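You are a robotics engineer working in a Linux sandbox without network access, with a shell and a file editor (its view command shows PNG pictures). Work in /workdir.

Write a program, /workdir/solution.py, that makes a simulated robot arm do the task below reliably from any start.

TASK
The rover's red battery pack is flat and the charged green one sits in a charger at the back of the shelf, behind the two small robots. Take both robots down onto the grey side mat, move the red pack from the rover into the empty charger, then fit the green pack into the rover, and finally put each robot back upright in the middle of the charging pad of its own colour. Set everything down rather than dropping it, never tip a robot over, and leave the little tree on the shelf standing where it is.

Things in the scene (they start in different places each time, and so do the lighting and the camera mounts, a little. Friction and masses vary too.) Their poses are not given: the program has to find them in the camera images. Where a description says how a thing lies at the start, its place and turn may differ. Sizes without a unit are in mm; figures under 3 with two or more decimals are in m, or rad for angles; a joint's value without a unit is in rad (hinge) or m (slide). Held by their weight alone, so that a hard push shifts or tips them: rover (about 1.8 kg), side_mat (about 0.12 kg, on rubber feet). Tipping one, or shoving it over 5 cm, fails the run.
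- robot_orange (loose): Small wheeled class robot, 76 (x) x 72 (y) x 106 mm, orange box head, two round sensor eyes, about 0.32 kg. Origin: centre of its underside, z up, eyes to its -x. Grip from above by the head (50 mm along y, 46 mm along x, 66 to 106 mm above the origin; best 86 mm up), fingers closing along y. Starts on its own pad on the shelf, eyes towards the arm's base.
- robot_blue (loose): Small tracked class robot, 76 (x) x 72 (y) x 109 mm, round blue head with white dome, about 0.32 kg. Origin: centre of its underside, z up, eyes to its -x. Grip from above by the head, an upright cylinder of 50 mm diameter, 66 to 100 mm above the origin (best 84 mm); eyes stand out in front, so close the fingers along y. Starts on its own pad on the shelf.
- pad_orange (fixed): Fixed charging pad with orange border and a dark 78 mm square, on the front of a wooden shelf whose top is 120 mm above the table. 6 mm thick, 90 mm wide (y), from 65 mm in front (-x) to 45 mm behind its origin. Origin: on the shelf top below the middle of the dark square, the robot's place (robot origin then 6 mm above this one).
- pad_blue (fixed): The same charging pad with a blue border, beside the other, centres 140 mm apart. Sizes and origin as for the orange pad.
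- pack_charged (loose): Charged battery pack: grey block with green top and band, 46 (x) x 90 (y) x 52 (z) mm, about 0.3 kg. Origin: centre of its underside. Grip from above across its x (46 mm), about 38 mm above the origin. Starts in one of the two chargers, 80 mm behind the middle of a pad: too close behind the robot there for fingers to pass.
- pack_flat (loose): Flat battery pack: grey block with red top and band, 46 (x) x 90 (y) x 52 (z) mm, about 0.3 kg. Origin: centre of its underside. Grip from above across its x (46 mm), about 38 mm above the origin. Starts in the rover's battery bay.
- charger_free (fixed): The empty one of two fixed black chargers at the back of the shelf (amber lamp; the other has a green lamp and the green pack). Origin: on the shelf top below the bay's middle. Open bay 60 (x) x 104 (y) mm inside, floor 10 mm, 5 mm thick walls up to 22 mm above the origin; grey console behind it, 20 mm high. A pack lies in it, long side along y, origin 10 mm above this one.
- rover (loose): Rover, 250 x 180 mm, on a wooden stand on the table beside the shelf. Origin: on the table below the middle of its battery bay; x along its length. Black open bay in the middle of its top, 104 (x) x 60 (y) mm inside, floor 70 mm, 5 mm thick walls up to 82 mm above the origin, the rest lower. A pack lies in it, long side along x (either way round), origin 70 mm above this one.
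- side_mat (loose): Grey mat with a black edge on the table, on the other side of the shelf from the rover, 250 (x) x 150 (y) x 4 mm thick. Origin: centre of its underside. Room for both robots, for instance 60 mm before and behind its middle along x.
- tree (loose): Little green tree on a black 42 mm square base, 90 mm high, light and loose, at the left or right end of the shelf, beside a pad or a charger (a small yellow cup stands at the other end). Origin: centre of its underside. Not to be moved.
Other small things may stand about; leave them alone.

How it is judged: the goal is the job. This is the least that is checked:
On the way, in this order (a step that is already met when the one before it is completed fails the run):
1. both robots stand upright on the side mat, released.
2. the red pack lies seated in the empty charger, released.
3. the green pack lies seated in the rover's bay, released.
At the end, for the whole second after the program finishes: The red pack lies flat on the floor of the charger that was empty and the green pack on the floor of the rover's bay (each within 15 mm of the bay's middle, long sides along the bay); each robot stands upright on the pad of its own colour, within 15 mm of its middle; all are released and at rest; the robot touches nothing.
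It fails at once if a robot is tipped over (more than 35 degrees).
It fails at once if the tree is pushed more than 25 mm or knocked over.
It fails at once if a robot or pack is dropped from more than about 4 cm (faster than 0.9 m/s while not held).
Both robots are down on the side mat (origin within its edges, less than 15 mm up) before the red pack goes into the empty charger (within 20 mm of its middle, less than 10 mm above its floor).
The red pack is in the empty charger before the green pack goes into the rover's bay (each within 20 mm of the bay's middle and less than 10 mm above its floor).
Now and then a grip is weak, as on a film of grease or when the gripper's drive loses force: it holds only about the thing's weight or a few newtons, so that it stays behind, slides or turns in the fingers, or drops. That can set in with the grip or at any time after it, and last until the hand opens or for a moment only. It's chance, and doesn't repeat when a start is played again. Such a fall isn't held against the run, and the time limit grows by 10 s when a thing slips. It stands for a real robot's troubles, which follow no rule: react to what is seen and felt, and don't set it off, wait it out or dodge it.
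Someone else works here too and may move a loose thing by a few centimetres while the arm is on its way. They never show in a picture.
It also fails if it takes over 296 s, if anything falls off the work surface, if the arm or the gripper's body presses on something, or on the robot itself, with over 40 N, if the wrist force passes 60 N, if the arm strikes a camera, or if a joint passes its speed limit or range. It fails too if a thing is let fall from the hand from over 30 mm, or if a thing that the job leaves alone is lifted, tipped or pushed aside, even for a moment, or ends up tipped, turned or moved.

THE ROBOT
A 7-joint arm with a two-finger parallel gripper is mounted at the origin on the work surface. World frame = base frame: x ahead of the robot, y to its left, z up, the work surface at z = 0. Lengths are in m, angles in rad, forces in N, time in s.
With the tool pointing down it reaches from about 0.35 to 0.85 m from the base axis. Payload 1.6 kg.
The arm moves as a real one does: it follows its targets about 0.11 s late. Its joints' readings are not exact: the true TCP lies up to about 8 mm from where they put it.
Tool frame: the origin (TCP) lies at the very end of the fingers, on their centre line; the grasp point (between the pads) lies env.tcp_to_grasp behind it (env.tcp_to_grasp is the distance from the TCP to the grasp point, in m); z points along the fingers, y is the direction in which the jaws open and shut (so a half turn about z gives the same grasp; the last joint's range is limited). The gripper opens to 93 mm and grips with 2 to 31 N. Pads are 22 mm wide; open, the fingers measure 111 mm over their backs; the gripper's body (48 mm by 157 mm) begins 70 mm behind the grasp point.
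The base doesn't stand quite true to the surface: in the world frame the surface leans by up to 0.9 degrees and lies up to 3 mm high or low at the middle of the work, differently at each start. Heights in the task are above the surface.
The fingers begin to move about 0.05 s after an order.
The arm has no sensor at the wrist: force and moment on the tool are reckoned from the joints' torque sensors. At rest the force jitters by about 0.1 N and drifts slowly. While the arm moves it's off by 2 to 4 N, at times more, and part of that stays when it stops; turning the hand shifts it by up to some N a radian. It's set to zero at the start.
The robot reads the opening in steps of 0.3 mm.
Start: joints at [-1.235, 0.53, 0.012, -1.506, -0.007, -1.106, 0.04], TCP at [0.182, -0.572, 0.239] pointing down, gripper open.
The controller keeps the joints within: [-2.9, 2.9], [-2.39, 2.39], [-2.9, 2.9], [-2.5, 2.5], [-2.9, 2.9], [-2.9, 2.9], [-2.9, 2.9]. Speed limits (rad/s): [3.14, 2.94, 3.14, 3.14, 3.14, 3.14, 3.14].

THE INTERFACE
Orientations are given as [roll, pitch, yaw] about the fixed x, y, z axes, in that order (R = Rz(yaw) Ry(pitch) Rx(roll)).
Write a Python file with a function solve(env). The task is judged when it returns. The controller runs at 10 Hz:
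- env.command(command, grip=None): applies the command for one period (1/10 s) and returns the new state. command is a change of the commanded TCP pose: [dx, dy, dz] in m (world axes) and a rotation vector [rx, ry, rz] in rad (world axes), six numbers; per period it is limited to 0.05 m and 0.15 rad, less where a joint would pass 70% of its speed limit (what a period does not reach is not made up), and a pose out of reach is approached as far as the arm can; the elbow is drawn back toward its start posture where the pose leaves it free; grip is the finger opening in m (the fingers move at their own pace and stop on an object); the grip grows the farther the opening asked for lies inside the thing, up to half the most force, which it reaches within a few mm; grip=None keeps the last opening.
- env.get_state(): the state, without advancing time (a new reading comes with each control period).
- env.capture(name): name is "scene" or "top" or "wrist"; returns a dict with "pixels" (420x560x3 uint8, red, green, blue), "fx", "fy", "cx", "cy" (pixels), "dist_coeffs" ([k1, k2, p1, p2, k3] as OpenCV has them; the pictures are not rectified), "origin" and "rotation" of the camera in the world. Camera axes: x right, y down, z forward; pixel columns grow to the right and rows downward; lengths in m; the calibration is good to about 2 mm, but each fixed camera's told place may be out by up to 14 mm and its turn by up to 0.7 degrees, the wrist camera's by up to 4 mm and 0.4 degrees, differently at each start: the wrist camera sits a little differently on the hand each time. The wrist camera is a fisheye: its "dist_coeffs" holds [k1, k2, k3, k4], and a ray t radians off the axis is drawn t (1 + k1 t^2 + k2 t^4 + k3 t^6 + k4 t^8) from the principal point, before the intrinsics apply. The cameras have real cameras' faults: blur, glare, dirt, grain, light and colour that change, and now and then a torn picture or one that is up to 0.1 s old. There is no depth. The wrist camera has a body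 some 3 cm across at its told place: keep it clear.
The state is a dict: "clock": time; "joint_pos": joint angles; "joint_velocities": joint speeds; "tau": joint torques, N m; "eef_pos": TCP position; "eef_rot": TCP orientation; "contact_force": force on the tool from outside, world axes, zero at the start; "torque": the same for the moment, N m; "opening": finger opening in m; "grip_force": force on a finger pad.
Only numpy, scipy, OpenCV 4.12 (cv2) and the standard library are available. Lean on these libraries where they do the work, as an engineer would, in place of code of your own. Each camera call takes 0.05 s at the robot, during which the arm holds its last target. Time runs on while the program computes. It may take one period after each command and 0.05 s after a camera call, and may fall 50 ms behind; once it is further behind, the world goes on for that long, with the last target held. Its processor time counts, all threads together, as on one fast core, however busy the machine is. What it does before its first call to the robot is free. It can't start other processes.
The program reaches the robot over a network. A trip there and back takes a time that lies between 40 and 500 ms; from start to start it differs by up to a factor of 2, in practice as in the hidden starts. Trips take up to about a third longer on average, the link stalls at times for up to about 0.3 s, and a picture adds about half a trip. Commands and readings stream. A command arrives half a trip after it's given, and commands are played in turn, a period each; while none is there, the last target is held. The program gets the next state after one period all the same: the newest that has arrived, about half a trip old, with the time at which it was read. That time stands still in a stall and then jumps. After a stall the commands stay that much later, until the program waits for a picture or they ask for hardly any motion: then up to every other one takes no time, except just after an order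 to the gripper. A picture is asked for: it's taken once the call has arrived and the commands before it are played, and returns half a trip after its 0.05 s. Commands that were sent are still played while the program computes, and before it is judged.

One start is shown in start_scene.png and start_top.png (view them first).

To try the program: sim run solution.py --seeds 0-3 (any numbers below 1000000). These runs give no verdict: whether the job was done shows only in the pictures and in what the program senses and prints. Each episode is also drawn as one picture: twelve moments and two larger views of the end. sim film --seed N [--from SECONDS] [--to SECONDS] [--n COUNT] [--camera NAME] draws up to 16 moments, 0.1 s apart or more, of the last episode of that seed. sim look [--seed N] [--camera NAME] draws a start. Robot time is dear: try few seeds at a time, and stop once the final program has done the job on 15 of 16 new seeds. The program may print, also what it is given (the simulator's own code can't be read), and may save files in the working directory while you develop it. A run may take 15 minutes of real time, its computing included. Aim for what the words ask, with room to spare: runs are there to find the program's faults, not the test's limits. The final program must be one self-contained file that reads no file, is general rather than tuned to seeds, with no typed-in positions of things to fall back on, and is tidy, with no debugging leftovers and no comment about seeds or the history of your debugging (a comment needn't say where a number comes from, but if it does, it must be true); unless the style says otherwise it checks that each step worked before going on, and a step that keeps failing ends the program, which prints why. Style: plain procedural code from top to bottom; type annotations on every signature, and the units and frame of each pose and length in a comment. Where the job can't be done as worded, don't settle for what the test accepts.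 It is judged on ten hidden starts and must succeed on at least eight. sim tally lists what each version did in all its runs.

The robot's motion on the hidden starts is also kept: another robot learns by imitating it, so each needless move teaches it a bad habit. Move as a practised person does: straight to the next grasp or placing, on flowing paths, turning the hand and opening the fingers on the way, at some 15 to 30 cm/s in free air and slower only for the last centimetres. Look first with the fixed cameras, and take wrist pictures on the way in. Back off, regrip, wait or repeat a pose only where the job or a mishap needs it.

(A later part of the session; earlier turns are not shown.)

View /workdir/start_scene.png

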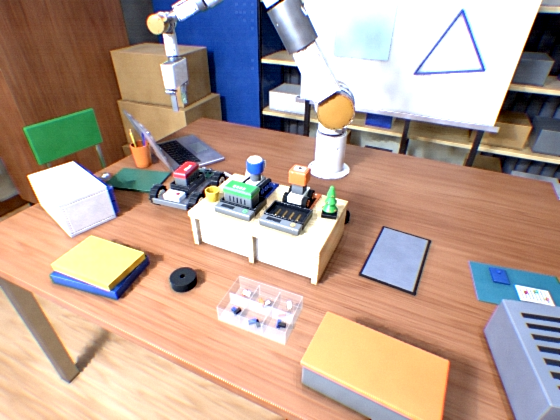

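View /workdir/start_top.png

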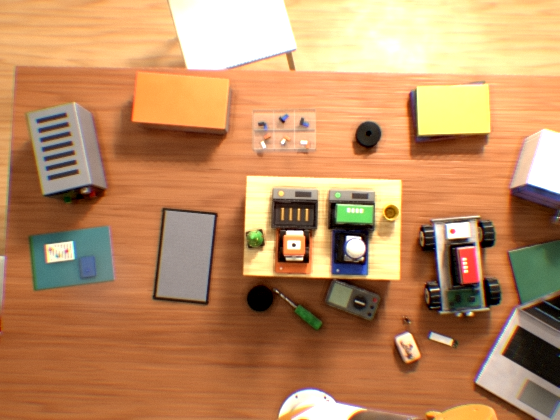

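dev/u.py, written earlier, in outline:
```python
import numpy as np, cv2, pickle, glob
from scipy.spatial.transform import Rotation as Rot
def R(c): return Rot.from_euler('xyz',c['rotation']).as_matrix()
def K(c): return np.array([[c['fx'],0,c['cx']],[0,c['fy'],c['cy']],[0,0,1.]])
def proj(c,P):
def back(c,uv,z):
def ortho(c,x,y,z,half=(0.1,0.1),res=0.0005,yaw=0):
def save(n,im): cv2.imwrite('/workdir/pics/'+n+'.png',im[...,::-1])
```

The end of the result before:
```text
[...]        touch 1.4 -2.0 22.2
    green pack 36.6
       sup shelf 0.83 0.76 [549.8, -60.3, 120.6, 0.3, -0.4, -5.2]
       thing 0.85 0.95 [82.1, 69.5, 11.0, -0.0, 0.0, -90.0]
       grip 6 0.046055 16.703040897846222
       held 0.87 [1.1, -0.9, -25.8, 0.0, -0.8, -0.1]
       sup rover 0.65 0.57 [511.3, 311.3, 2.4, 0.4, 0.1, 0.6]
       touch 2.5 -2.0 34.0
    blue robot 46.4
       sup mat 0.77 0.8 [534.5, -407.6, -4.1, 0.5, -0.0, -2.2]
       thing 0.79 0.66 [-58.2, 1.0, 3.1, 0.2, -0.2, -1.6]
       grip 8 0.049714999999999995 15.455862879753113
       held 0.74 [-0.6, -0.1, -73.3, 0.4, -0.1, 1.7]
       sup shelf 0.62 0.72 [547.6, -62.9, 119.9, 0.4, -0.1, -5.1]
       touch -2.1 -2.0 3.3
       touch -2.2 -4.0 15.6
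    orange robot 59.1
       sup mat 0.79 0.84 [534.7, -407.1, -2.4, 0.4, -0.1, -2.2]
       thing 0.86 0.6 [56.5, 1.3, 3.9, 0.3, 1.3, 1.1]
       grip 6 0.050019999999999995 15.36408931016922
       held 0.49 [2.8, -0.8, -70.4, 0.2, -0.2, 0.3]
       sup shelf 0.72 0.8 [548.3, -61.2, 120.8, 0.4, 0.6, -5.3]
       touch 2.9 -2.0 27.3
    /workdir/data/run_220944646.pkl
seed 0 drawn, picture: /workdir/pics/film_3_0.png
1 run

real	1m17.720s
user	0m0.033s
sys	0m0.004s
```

View /workdir/pics/film_3_0.png

```bash
cd /workdir/dev; cat > tr.py <<'E'
import pickle,sys,numpy as np
np.set_printoptions(suppress=True,linewidth=200)
L=pickle.load(open(sys.argv[1],'rb'));a,b=map(float,sys.argv[2:4])
p=L[0][1]['eef_pos'].copy();t=0
for e in L:
    if e[0]=='cmd':
        p+=e[1][:3];s=e[3];t=s['clock']
        if a<=t<=b: print('%.2f'%t,np.round(p*1000,1),e[2],np.round(s['eef_pos']*1000,1),np.round(s['contact_force'],1),'%.1f %.1f'%(s['opening']*1000,s['grip_force']))
    elif e[0]=='cap' and a<=t<=b: print('cap',e[1])
E
python3 tr.py ../data/run_220944646.pkl 24 47; python3 -c "
from u import *
L=pickle.load(open('../data/run_220944646.pkl','rb'))
im=[e[2]['pixels'][20:380,60:500] for e in L if e[0]=='cap' and e[1]=='wrist'][1:13]
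save('a',np.vstack([np.hstack(im[4*i:4*i+4]) for i in range(3)]))"
```

View /workdir/pics/a.png

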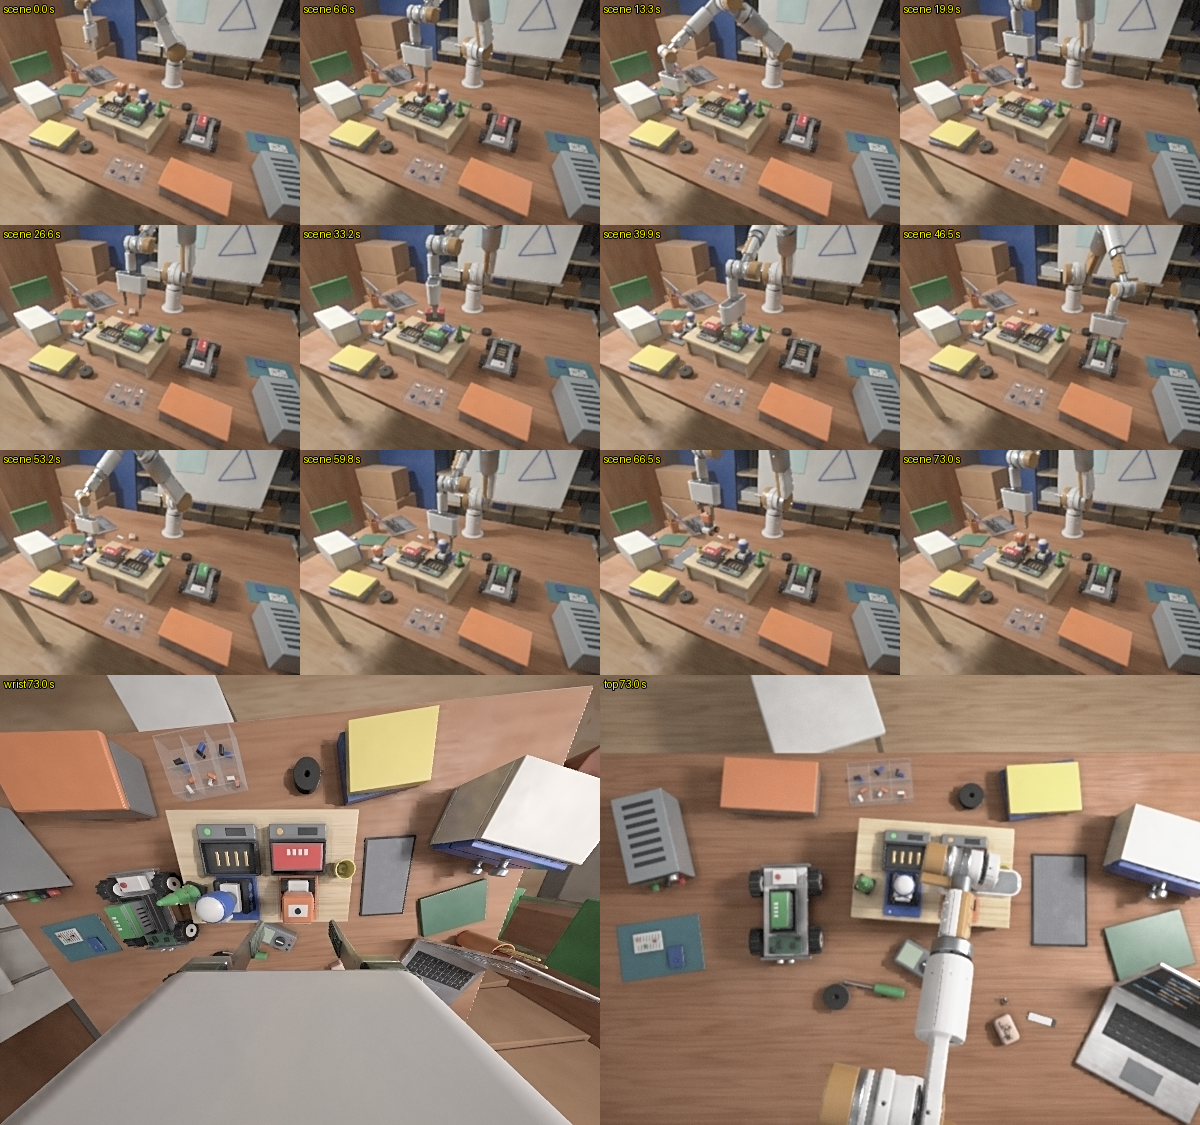

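```text
24.02 [ 475.9 -404.9   72.8] 0.08 [ 476.1 -405.    73.4] [-8.6 -0.5  5.3] 49.7 15.5
24.06 [ 475.9 -404.9   72.8] 0.08 [ 476.1 -405.    73.4] [-8.4 -0.6  5.2] 49.7 15.5
24.06 [ 475.9 -404.9   72.8] 0.08 [ 476.1 -405.    73.4] [-8.4 -0.6  5.2] 49.7 15.5
24.26 [ 475.9 -404.9   74.4] 0.08 [ 476.1 -405.    73.4] [-8.  -0.8  5.1] 49.7 15.5
24.36 [ 475.9 -404.9   82.4] 0.08 [ 476.1 -405.    73.4] [-7.9 -1.   5.1] 49.7 15.5
24.50 [ 475.9 -404.6   98.4] 0.08 [ 476.1 -405.    73.4] [-8.1 -1.1  5. ] 49.7 15.5
24.61 [ 476.1 -401.3  121.3] 0.08 [ 476.4 -405.4   73.3] [-6.5 -2.6  0. ] 56.1 0.0
24.71 [ 477.  -387.6  144.6] 0.08 [ 476.2 -405.5   73.2] [-8.2 -2.2  0.1] 75.9 0.0
24.80 [ 478.3 -368.2  166. ] 0.08 [ 476.  -405.4   73. ] [-8.4 -1.3  0.2] 79.3 0.0
24.90 [ 479.6 -348.3  187.1] 0.08 [ 475.9 -405.2   72.9] [-8.4 -2.4 -0. ] 79.9 0.0
25.00 [ 481.  -328.4  208. ] 0.08 [ 475.1 -404.5   74.1] [-5.8 -3.2 -1.4] 79.9 0.0
25.02 [ 482.4 -307.2  225.1] 0.08 [ 474.8 -404.2   75.1] [-6.7 -3.4 -2.4] 79.9 0.0
25.12 [ 484.1 -281.6  231.3] 0.08 [ 474.2 -403.6   84.1] [-7.  -3.1 -3.4] 79.9 0.0
25.30 [ 486.  -252.8  231.8] 0.08 [ 475.2 -401.1  119.3] [-9.2 -1.6 -2.4] 79.9 0.0
25.42 [ 488.  -223.9  231.8] 0.08 [ 477.5 -387.3  147.4] [-6.7 -3.1 -0.4] 79.9 0.0
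25.52 [ 489.9 -195.   231.8] 0.08 [ 479.  -368.3  169.8] [-7.6 -3.4 -1.4] 79.9 0.0
25.59 [ 491.8 -166.   231.8] 0.08 [ 480.  -353.   185.9] [-7.1 -3.3 -1.4] 79.9 0.0
25.61 [ 493.8 -137.1  231.8] 0.08 [ 480.2 -349.6  189.4] [-6.9 -2.5 -1.9] 79.9 0.0
25.71 [ 495.7 -108.2  231.8] 0.08 [ 481.9 -329.4  209.9] [-7.8 -1.5 -0.2] 79.9 0.0
25.78 [497.6 -79.2 231.8] 0.08 [ 483.3 -313.7  223. ] [-7.  -3.4  0.4] 79.9 0.0
25.99 [499.6 -50.3 231.8] 0.08 [ 486.7 -258.9  234.6] [-8.5 -3.2  0.7] 79.9 0.0
26.09 [501.5 -21.4 231.8] 0.08 [ 488.2 -229.6  234.1] [-7.  -5.7 -2. ] 79.9 0.0
26.19 [503.4   7.6 231.8] 0.08 [ 490.  -200.8  233.9] [-7.6 -3.8 -1.1] 79.9 0.0
26.22 [505.4  36.5 231.8] 0.08 [ 490.4 -193.6  233.9] [-7.7 -3.1 -1.7] 79.9 0.0
26.32 [507.3  65.4 231.8] 0.08 [ 492.5 -164.6  234. ] [-8.9 -3.7  0.3] 79.9 0.0
26.47 [509.2  94.4 231.8] 0.08 [ 495.5 -121.1  234. ] [-6.3 -3.9 -0.1] 79.9 0.0
26.57 [511.2 123.3 231.8] 0.08 [497.5 -92.2 233.9] [-8.1 -3.8 -0.9] 79.9 0.0
26.68 [513.1 152.2 231.7] 0.08 [499.7 -60.8 233.9] [-8.1 -4.  -1.3] 79.9 0.0
26.77 [515.  181.  229.3] 0.08 [501.6 -31.9 234. ] [-7.  -4.4  0.3] 79.9 0.0
26.90 [516.8 207.9 219. ] 0.08 [503.7   4.3 233.8] [-6.8 -4.4 -0.3] 79.9 0.0
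26.92 [518.5 233.1 204.6] 0.08 [503.9   9.1 233.8] [-7.7 -4.6 -2. ] 79.9 0.0
26.92 [520.2 258.  189.9] 0.08 [503.9   9.1 233.8] [-7.7 -4.6 -2. ] 79.9 0.0
27.18 [521.8 282.3 175.7] 0.08 [509.1  86.2 234.1] [-6.6 -3.8 -0.9] 79.9 0.0
27.23 [523.1 302.1 164. ] 0.08 [510.1 100.7 234.1] [-6.  -3.7 -1.5] 79.9 0.0
27.33 [524.  315.2 156.3] 0.08 [512.1 129.6 234. ] [-7.8 -3.5 -1.2] 79.9 0.0
27.51 [524.4 321.3 152.7] 0.08 [516.  180.  230.8] [-8.2 -3.7  0.2] 79.9 0.0
27.61 [524.5 322.4 152. ] 0.08 [517.9 207.1 221.6] [-7.3 -4.2 -0.1] 79.9 0.0
27.71 [524.5 322.4 152. ] None [519.3 232.3 207.4] [-6.8 -4.1  0.3] 79.9 0.0
27.81 [524.5 322.4 152. ] None [520.7 256.9 192.3] [-7.9 -3.9 -0.1] 79.9 0.0
cap wrist
29.12 [523.7 321.4 151. ] None [524.5 322.3 152.1] [-7.  -2.3 -0.1] 79.9 0.0
29.19 [520.1 316.4 146. ] None [524.5 322.3 152.1] [-7.  -2.4 -0.1] 79.9 0.0
29.29 [515.3 309.6 135.6] None [524.4 322.3 152.1] [-6.9 -2.4 -0.4] 79.9 0.0
29.42 [514.7 308.7 121.4] None [524.4 322.4 152.1] [-6.9 -2.4 -0.3] 79.9 0.0
29.52 [514.7 308.7 111.8] None [524.5 322.4 152.1] [-7.5 -2.3 -0. ] 79.9 0.0
29.61 [514.7 308.7 105.7] None [524.7 322.6 151.9] [-7.5 -1.9 -1.1] 79.9 0.0
29.71 [514.7 308.7 101.7] None [522.8 319.6 148.2] [-6.3 -1.8 -0.1] 79.9 0.0
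29.77 [514.7 308.7 101. ] None [519.8 315.5 143.2] [-8.3 -0.8 -0.6] 79.9 0.0
29.88 [514.7 308.7 101. ] 0.03 [515.6 309.4 133.4] [-8.5 -0.3  0.2] 79.9 0.0
29.96 [514.7 308.7 101. ] 0.03 [514.5 308.  123.5] [-8.3 -2.   1.1] 79.9 0.0
30.03 [514.7 308.7 101. ] 0.03 [514.4 308.4 114.9] [-6.4 -3.4  0.6] 79.9 0.0
30.13 [514.7 308.7 101. ] 0.03 [514.1 308.6 106.6] [-6.6 -0.6  1.3] 79.9 0.0
30.15 [514.7 308.7 101. ] 0.03 [514.  308.5 105.8] [-6.6 -1.8  0.3] 79.9 0.0
30.42 [514.7 308.7 101. ] 0.03 [514.8 308.8 101.5] [-5.9 -2.9 -0.3] 73.5 0.0
30.52 [514.7 308.7 101. ] 0.03 [514.6 308.7 101.3] [-5.8 -3.   0.1] 47.6 0.0
30.57 [514.7 308.7 101. ] 0.03 [514.6 308.7 101.3] [-5.9 -3.1  0.4] 46.1 15.5
30.67 [514.7 308.6 102.6] None [514.6 308.7 101.3] [-5.5 -2.7  1.6] 46.1 15.5
30.82 [514.8 308.2 110.6] None [514.6 308.7 101.3] [-6.7 -3.   4. ] 46.1 15.5
30.92 [515.4 305.8 126.3] None [514.6 308.7 101.3] [-7.3 -3.4  5.3] 46.1 15.5
31.02 [517.8 295.7 146.2] None [514.6 308.7 101.3] [-7.5 -3.6  6.1] 46.1 15.5
31.12 [521.7 279.2 165.5] None [514.6 308.7 101.3] [-7.6 -3.6  6.2] 46.1 15.5
31.15 [525.8 261.9 184.5] None [514.6 308.7 101.3] [-7.5 -3.6  6.2] 46.1 15.5
31.18 [529.9 244.5 203.5] None [514.6 308.7 101.3] [-7.4 -3.5  5.9] 46.1 15.5
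31.27 [534.  227.2 222.5] None [514.5 308.6 101.4] [-5.4 -2.9 -1.1] 46.1 15.5
31.52 [538.2 209.7 241.2] None [513.4 305.9 120.6] [-7.8 -0.1 -3.3] 46.1 15.5
31.57 [542.7 190.4 254.8] None [514.7 303.  132.1] [-7.5 -2.6 -4.1] 46.1 15.5
31.68 [548.  168.2 258.2] None [518.3 291.6 153. ] [-6.3 -1.5 -6.3] 46.1 15.5
31.79 [553.4 145.3 258.3] None [523.3 271.5 176.2] [-7.3 -1.7 -2.5] 46.1 15.5
31.82 [558.9 122.3 258.3] None [524.4 267.  181. ] [-6.4 -0.3 -3.8] 46.1 15.5
32.02 [564.3  99.4 258.3] None [532.6 232.  218.9] [-5.2  0.2 -3.2] 46.1 15.5
32.12 [569.8  76.4 258.3] None [536.9 214.6 237.5] [-6.4 -1.4 -4.6] 46.1 15.5
32.22 [575.2  53.5 258.3] None [541.8 196.9 252.4] [-5.8 -0.9 -2.9] 46.1 15.5
32.32 [580.6  30.5 258.2] None [544.3 186.2 257.3] [-6.9  2.  -3.3] 46.1 15.5
32.39 [586.1   7.6 256.4] None [546.5 173.6 257.6] [-6.2  2.4 -5.3] 46.1 15.5
32.49 [591.5 -15.1 251.9] None [552.  149.8 258. ] [-5.6  2.8 -4.6] 46.1 15.5
32.54 [596.8 -37.6 246.6] None [554.7 137.8 258. ] [-4.4  0.2 -2.5] 46.1 15.5
32.63 [602.2 -60.2 241.3] None [559.7 116.5 258. ] [-4.8  0.6 -3.6] 46.1 15.5
32.73 [607.5 -82.7 235.7] None [565.2  93.7 257.9] [-3.   3.  -2.7] 46.1 15.5
32.79 [ 612.6 -104.1  226.1] None [568.3  80.3 257.9] [-3.9  0.5 -3.9] 46.1 15.5
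32.89 [ 616.5 -120.8  211.5] None [573.8  57.4 257.9] [-3.2  1.3 -3.5] 46.1 15.5
33.12 [ 619.2 -131.9  199.9] None [586.8   4.  255.3] [-2.   2.1 -4.4] 46.1 15.5
33.17 [ 620.6 -138.1  193.4] None [589.3  -7.3 253.3] [-0.5  0.  -1.1] 46.1 15.5
33.27 [ 621.1 -139.9  191.5] None [594.4 -29.8 248.1] [ 0.1  1.3 -2.9] 46.1 15.5
33.33 [ 621.1 -140.   191.3] None [597.4 -42.9 244.9] [-0.7  1.9 -3.5] 46.1 15.5
33.43 [ 621.1 -140.   191.3] None [602.8 -65.4 239.4] [-0.5  0.9 -2.7] 46.1 15.5
33.59 [ 621.1 -140.   191.3] None [ 611.5 -100.1  227.1] [ 1.9  0.2 -2.2] 46.1 15.5
cap wrist
34.51 [ 621.5 -139.5  189.8] None [ 621.3 -139.8  192.1] [ 2.1 -1.1 -2.7] 46.1 15.5
34.69 [ 623.5 -137.   182.4] None [ 621.2 -139.8  191.8] [ 1.8  0.1 -1.1] 46.1 15.5
34.83 [ 624.7 -135.5  170.1] None [ 621.1 -139.9  191.5] [ 2.1 -0.7 -1.9] 46.1 15.5
34.92 [ 624.7 -135.5  162. ] None [ 621.1 -140.   191.4] [ 2.3 -0.8 -2.3] 46.1 15.5
34.94 [ 624.7 -135.5  159.2] None [ 621.1 -140.   191.4] [ 2.4 -0.7 -2.6] 46.1 15.5
35.04 [ 624.7 -135.5  157.2] None [ 621.1 -140.4  191.3] [ 2.   0.4 -2.3] 46.1 15.5
35.20 [ 624.7 -135.5  155.3] None [ 622.8 -138.7  186.7] [ 0.7 -0.7 -3. ] 46.1 15.5
35.30 [ 624.7 -135.5  154.3] None [ 623.  -136.4  182. ] [ 0.4 -0.4 -2.9] 46.1 15.5
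35.40 [ 624.7 -135.5  154.1] None [ 624.3 -137.1  179. ] [ 0.9 -1.9 -2.4] 46.1 15.5
35.50 [ 624.7 -135.5  154.1] None [ 624.9 -136.   169.7] [ 1.5 -0.7 -1.2] 46.1 15.5
35.62 [ 624.7 -135.5  154.1] None [ 623.7 -134.9  159.9] [ 2.1  0.2 -4. ] 46.1 15.5
35.71 [ 624.7 -135.5  154.1] None [ 624.1 -135.4  157.7] [-0.7  2.1  6.5] 46.1 15.5
35.76 [ 624.7 -135.5  154.1] None [ 624.4 -135.6  157.7] [-0.8 -0.1  4.1] 46.1 15.5
35.86 [ 624.7 -135.5  154.1] None [ 625.  -136.   157.7] [-4.7  1.1 13.1] 46.1 15.5
36.02 [ 624.7 -135.5  154.1] None [ 625.3 -136.1  157.5] [-4.6  1.7 18.7] 46.1 15.5
36.11 [ 624.7 -135.5  154.1] None [ 625.3 -136.1  157.5] [-4.6  1.9 18.7] 46.1 15.5
36.17 [ 624.7 -135.5  154.1] None [ 625.3 -136.1  157.5] [-4.3  1.9 18.8] 46.1 15.5
36.27 [ 624.7 -135.5  154.1] None [ 625.3 -136.1  157.5] [-4.2  2.  18.7] 46.1 15.5
36.42 [ 624.7 -135.5  154.1] 0.08 [ 625.3 -136.1  157.5] [-4.4  2.  18.5] 46.1 15.5
36.52 [ 624.7 -135.5  154.1] 0.08 [ 625.3 -136.1  157.5] [-4.4  1.9 18.4] 46.1 15.5
36.62 [ 624.7 -135.5  154.1] 0.08 [ 625.3 -136.1  157.5] [-4.5  2.  18.6] 46.1 15.5
36.71 [ 624.7 -135.5  155.8] 0.08 [ 625.3 -136.1  157.5] [-4.5  2.  18.5] 46.1 15.5
36.80 [ 624.7 -135.4  163.8] 0.08 [ 625.3 -136.1  157.5] [-4.5  1.9 18.5] 46.1 15.5
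36.90 [ 624.8 -134.8  179.5] 0.08 [ 625.3 -136.1  157.5] [-4.4  1.9 18.5] 46.1 15.5
36.93 [ 625.2 -130.   196.2] 0.08 [ 625.3 -136.2  157.5] [-4.4  2.1 18.4] 46.1 15.5
37.03 [ 626.4 -115.7  204.7] 0.08 [ 625.9 -136.   155.8] [ 1.8 -1.1 -1.4] 62.2 0.0
37.15 [628.4 -92.4 207.2] 0.08 [ 625.  -135.7  154.6] [ 1.6 -0.9  1.7] 78.4 0.0
37.25 [630.8 -64.2 208.6] 0.08 [ 624.9 -135.7  154.1] [ 2.  -2.2  1.4] 79.9 0.0
37.39 [633.1 -36.9 210. ] 0.08 [ 623.7 -135.4  155.6] [ 1.7 -1.2  0. ] 79.9 0.0
37.49 [634.9 -16.  211. ] 0.08 [ 622.9 -135.1  163.4] [ 1.7 -0.6 -2.9] 79.9 0.0
37.62 [636.   -3.  211.6] 0.08 [ 624.4 -133.9  183.8] [ 1.9 -1.4 -1.9] 79.9 0.0
37.73 [636.5   2.1 211.9] 0.08 [ 626.2 -126.7  200.7] [ 1.6 -2.9  0.7] 79.9 0.0
37.83 [636.5   2.8 211.9] 0.08 [ 628.1 -108.9  207.7] [ 1.7 -2.6 -0.7] 79.9 0.0
37.89 [636.5   2.8 211.9] None [629.7 -92.4 209.3] [ 1.3 -2.9 -0.4] 79.9 0.0
37.99 [636.5   2.8 211.9] None [631.8 -64.3 210.1] [ 0.7  0.7 -0.1] 79.9 0.0
cap wrist
39.06 [636.7   2.6 210.2] None [636.5   2.5 212. ] [ 1.8 -0.  -0.9] 79.9 0.0
39.16 [637.2   1.9 202.3] None [636.5   2.4 211.9] [ 1.8  0.6 -0.8] 79.9 0.0
39.26 [637.6   1.3 187.6] None [636.4   2.4 211.9] [ 1.7  0.4 -0.8] 79.9 0.0
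39.36 [637.7   1.3 174.5] None [636.4   2.5 211.9] [ 1.6  1.  -0.9] 79.9 0.0
39.46 [637.7   1.3 167.1] None [636.4   2.5 211.9] [ 1.8  0.6 -0.6] 79.9 0.0
39.58 [637.7   1.3 161.6] None [636.6   2.7 211.6] [ 2.1  1.2 -0.4] 79.9 0.0
39.67 [637.7   1.3 159.2] None [637.4   2.8 208.7] [ 0.3 -0.2  1.4] 79.9 0.0
39.77 [637.7   1.3 159. ] None [638.1   2.1 199.1] [ 0.7 -0.5  1. ] 79.9 0.0
39.88 [637.7   1.3 159. ] 0.03 [637.4   1.4 183.9] [ 2.1 -0.3 -0.6] 79.9 0.0
39.97 [637.7   1.3 159. ] 0.03 [636.5   1.2 171.7] [ 1.1 -2.  -1.3] 79.9 0.0
40.07 [637.7   1.3 159. ] 0.03 [636.8   1.2 164.4] [ 0.3 -0.3 -1.7] 79.9 0.0
40.12 [637.7   1.3 159. ] 0.03 [637.2   1.2 162.1] [ 1.1 -0.1 -0. ] 79.9 0.0
40.23 [637.7   1.3 159. ] 0.03 [637.5   1.2 159.9] [ 1.7 -1.3  0.1] 79.9 0.0
40.37 [637.7   1.3 159. ] 0.03 [637.8   1.2 159.3] [ 1.4 -0.5  0.5] 71.7 0.0
40.47 [637.7   1.3 159. ] 0.03 [637.9   1.2 159.2] [ 7.  -0.2  0.4] 46.1 16.7
40.48 [637.7   1.3 160.7] None [637.8   1.2 159.1] [1.8 0.7 4. ] 46.1 15.5
40.56 [637.6   1.3 168.7] None [637.8   1.2 159.1] [0.8 0.4 3.2] 46.1 15.5
40.66 [637.5   1.6 184.7] None [637.8   1.2 159.2] [1.8 0.5 2.5] 46.1 15.5
40.77 [637.1   2.7 208.3] None [637.8   1.2 159.2] [1.8 0.5 2.6] 46.1 15.5
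40.97 [636.2   5.  233.4] None [637.8   1.2 159.2] [1.8 0.7 2.6] 46.1 15.5
41.07 [634.2   9.9 250.8] None [637.7   1.2 159.2] [ 1.7  0.8 -1.4] 46.1 15.5
41.17 [629.8  20.5 257.9] None [635.7   1.4 160.4] [ 3.  -0.4 -6.9] 46.1 15.5
41.27 [623.3  36.7 259. ] None [634.8   1.4 168.5] [ 0.3  0.3 -6.1] 46.1 15.5
41.36 [615.7  55.5 259.1] None [635.7   1.7 184.5] [ 0.9 -1.3 -6.7] 46.1 15.5
41.46 [608.   74.5 259.1] None [636.    2.8 208.1] [ 1.8 -1.4 -6.3] 46.1 15.5
41.50 [600.3  93.5 259.1] None [635.9   3.5 218.7] [ 1.1 -0.2 -6.5] 46.1 15.5
41.60 [592.6 112.5 259.1] None [635.6   6.4 241.6] [ 2.1  0.4 -3.6] 46.1 15.5
41.77 [584.8 131.5 259.1] None [630.2  21.  259. ] [ 0.9 -1.5 -4.7] 46.1 15.5
41.87 [577.1 150.5 259.1] None [622.9  37.4 259.8] [ 1.4  0.5 -2.5] 46.1 15.5
41.97 [569.4 169.5 259. ] None [614.9  56.4 259.5] [ 1.5 -1.4 -4.2] 46.1 15.5
42.06 [561.8 188.4 257.2] None [607.8  74.  259.6] [ 0.5 -0.8 -5.3] 46.1 15.5
42.13 [554.6 206.  246.8] None [602.1  88.3 259.7] [-1.2 -1.1 -5.1] 46.1 15.5
42.23 [548.2 221.8 230.7] None [594.4 107.3 259.8] [-2.5 -0.1 -4.5] 46.1 15.5
42.34 [541.9 237.3 214. ] None [586.  127.9 259.8] [-1.3  0.3 -3.3] 46.1 15.5
42.44 [535.6 252.9 197.3] None [578.4 146.9 259.8] [-2.9 -0.1 -3.5] 46.1 15.5
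42.57 [529.3 268.4 180.6] None [568.9 170.6 259.4] [-4.  -2.7 -4.4] 46.1 15.5
42.66 [523.1 283.7 164.2] None [562.5 188.  257. ] [-3.3 -0.5 -4.7] 46.1 15.5
42.74 [517.9 296.6 150.3] None [556.8 203.  250.2] [-4.  -1.5 -2.7] 46.1 15.5
42.84 [514.3 305.4 140.9] None [550.1 219.1 235.9] [-4.4 -1.3 -1.4] 46.1 15.5
42.89 [512.5 309.8 136.2] None [546.7 226.7 227.4] [-5.8 -2.1 -4.9] 46.1 15.5
42.99 [512.1 310.8 135.1] None [540.2 242.  210. ] [-5.1 -1.  -3.4] 46.1 15.5
43.10 [512.1 310.8 135.1] None [534.3 255.4 195.1] [-5.8 -2.9 -4.2] 46.1 15.5
43.20 [512.1 310.8 135.1] None [529.9 269.  181.1] [-6.  -2.1 -3.8] 46.1 15.5
43.33 [512.1 310.8 135.1] None [521.3 288.6 159.9] [-7.5 -1.9 -4.3] 46.1 15.5
cap wrist
44.36 [512.  310.9 133.4] None [512.1 310.6 135.2] [-7.3 -4.1 -5.1] 46.1 15.5
44.46 [511.2 311.3 125.5] None [512.1 310.6 135.2] [-7.2 -4.  -5.2] 46.1 15.5
44.56 [510.7 311.5 112.7] None [512.1 310.6 135.2] [-7.2 -3.9 -4.9] 46.1 15.5
44.68 [510.7 311.5 104.2] None [512.1 310.6 135.1] [-7.4 -3.9 -4.7] 46.1 15.5
44.78 [510.7 311.5 101.3] None [512.1 310.7 135.1] [-7.4 -4.2 -4.5] 46.1 15.5
44.84 [510.7 311.5  99.3] None [512.  311.1 134.9] [-7.1 -3.4 -4.5] 46.1 15.5
44.94 [510.7 311.5  97.4] None [512.4 311.7 133. ] [-6.1 -3.6 -4.6] 46.1 15.5
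45.04 [510.7 311.5  96.3] None [512.6 311.7 127.2] [-7.6 -3.8 -3.8] 46.1 15.5
45.11 [510.7 311.5  96.2] None [512.1 312.  121. ] [-8.6 -4.  -3.3] 46.1 15.5
45.21 [510.7 311.5  96.2] None [510.6 311.7 109.6] [-6.7 -2.8 -3.6] 46.1 15.5
45.31 [510.7 311.5  96.2] None [509.7 310.9 101.8] [-10.6  -5.2  12.1] 46.1 15.5
45.41 [510.7 311.5  96.2] None [510.9 311.3 101.4] [-11.2  -4.8  11.8] 46.1 15.5
45.49 [510.7 311.5  96.2] None [511.  311.3 101.4] [-14.7  -6.4  22.6] 46.1 15.5
45.59 [510.7 311.5  96.2] None [511.7 311.6 101.2] [-15.1  -6.3  28.7] 46.1 15.5
45.78 [510.7 311.5  96.2] None [512.3 311.7 100.6] [-16.2  -5.9  30.6] 46.1 15.5
45.87 [510.7 311.5  96.2] None [512.3 311.7 100.6] [-15.3  -5.3  28.8] 46.1 15.5
45.97 [510.7 311.5  96.2] None [512.3 311.7 100.6] [-15.5  -5.4  29.1] 46.1 15.5
46.03 [510.7 311.5  96.2] None [512.3 311.7 100.6] [-15.5  -5.4  29. ] 46.1 15.5
46.12 [510.7 311.5  96.2] 0.08 [512.3 311.7 100.6] [-15.7  -5.5  29.3] 46.1 15.5
46.23 [510.7 311.5  96.2] 0.08 [512.3 311.7 100.6] [-15.9  -5.6  29.5] 46.1 15.5
46.38 [510.7 311.5  96.2] 0.08 [512.4 311.7 100.6] [-16.   -5.8  30. ] 46.1 15.5
46.43 [510.7 311.5  97.8] 0.08 [512.4 311.7 100.6] [-16.2  -5.8  29.7] 46.1 15.5
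46.53 [510.7 311.5 105.8] 0.08 [512.4 311.7 100.6] [-16.2  -6.   29.6] 46.1 15.5
46.69 [510.7 311.  121.8] 0.08 [512.7 312.5  99.2] [-7.2 -3.4  0. ] 54.3 0.0
46.79 [510.5 306.3 142.5] 0.08 [511.4 312.   96.6] [-5.5 -2.7  1.5] 75.3 0.0
46.86 [509.7 290.3 160.2] 0.08 [510.9 311.7  95.8] [-5.4 -2.3  0.4] 79.0 0.0
46.96 [508.5 266.9 175.8] 0.08 [510.3 311.2  95.6] [-7.1 -2.2  0.2] 79.9 0.0
```

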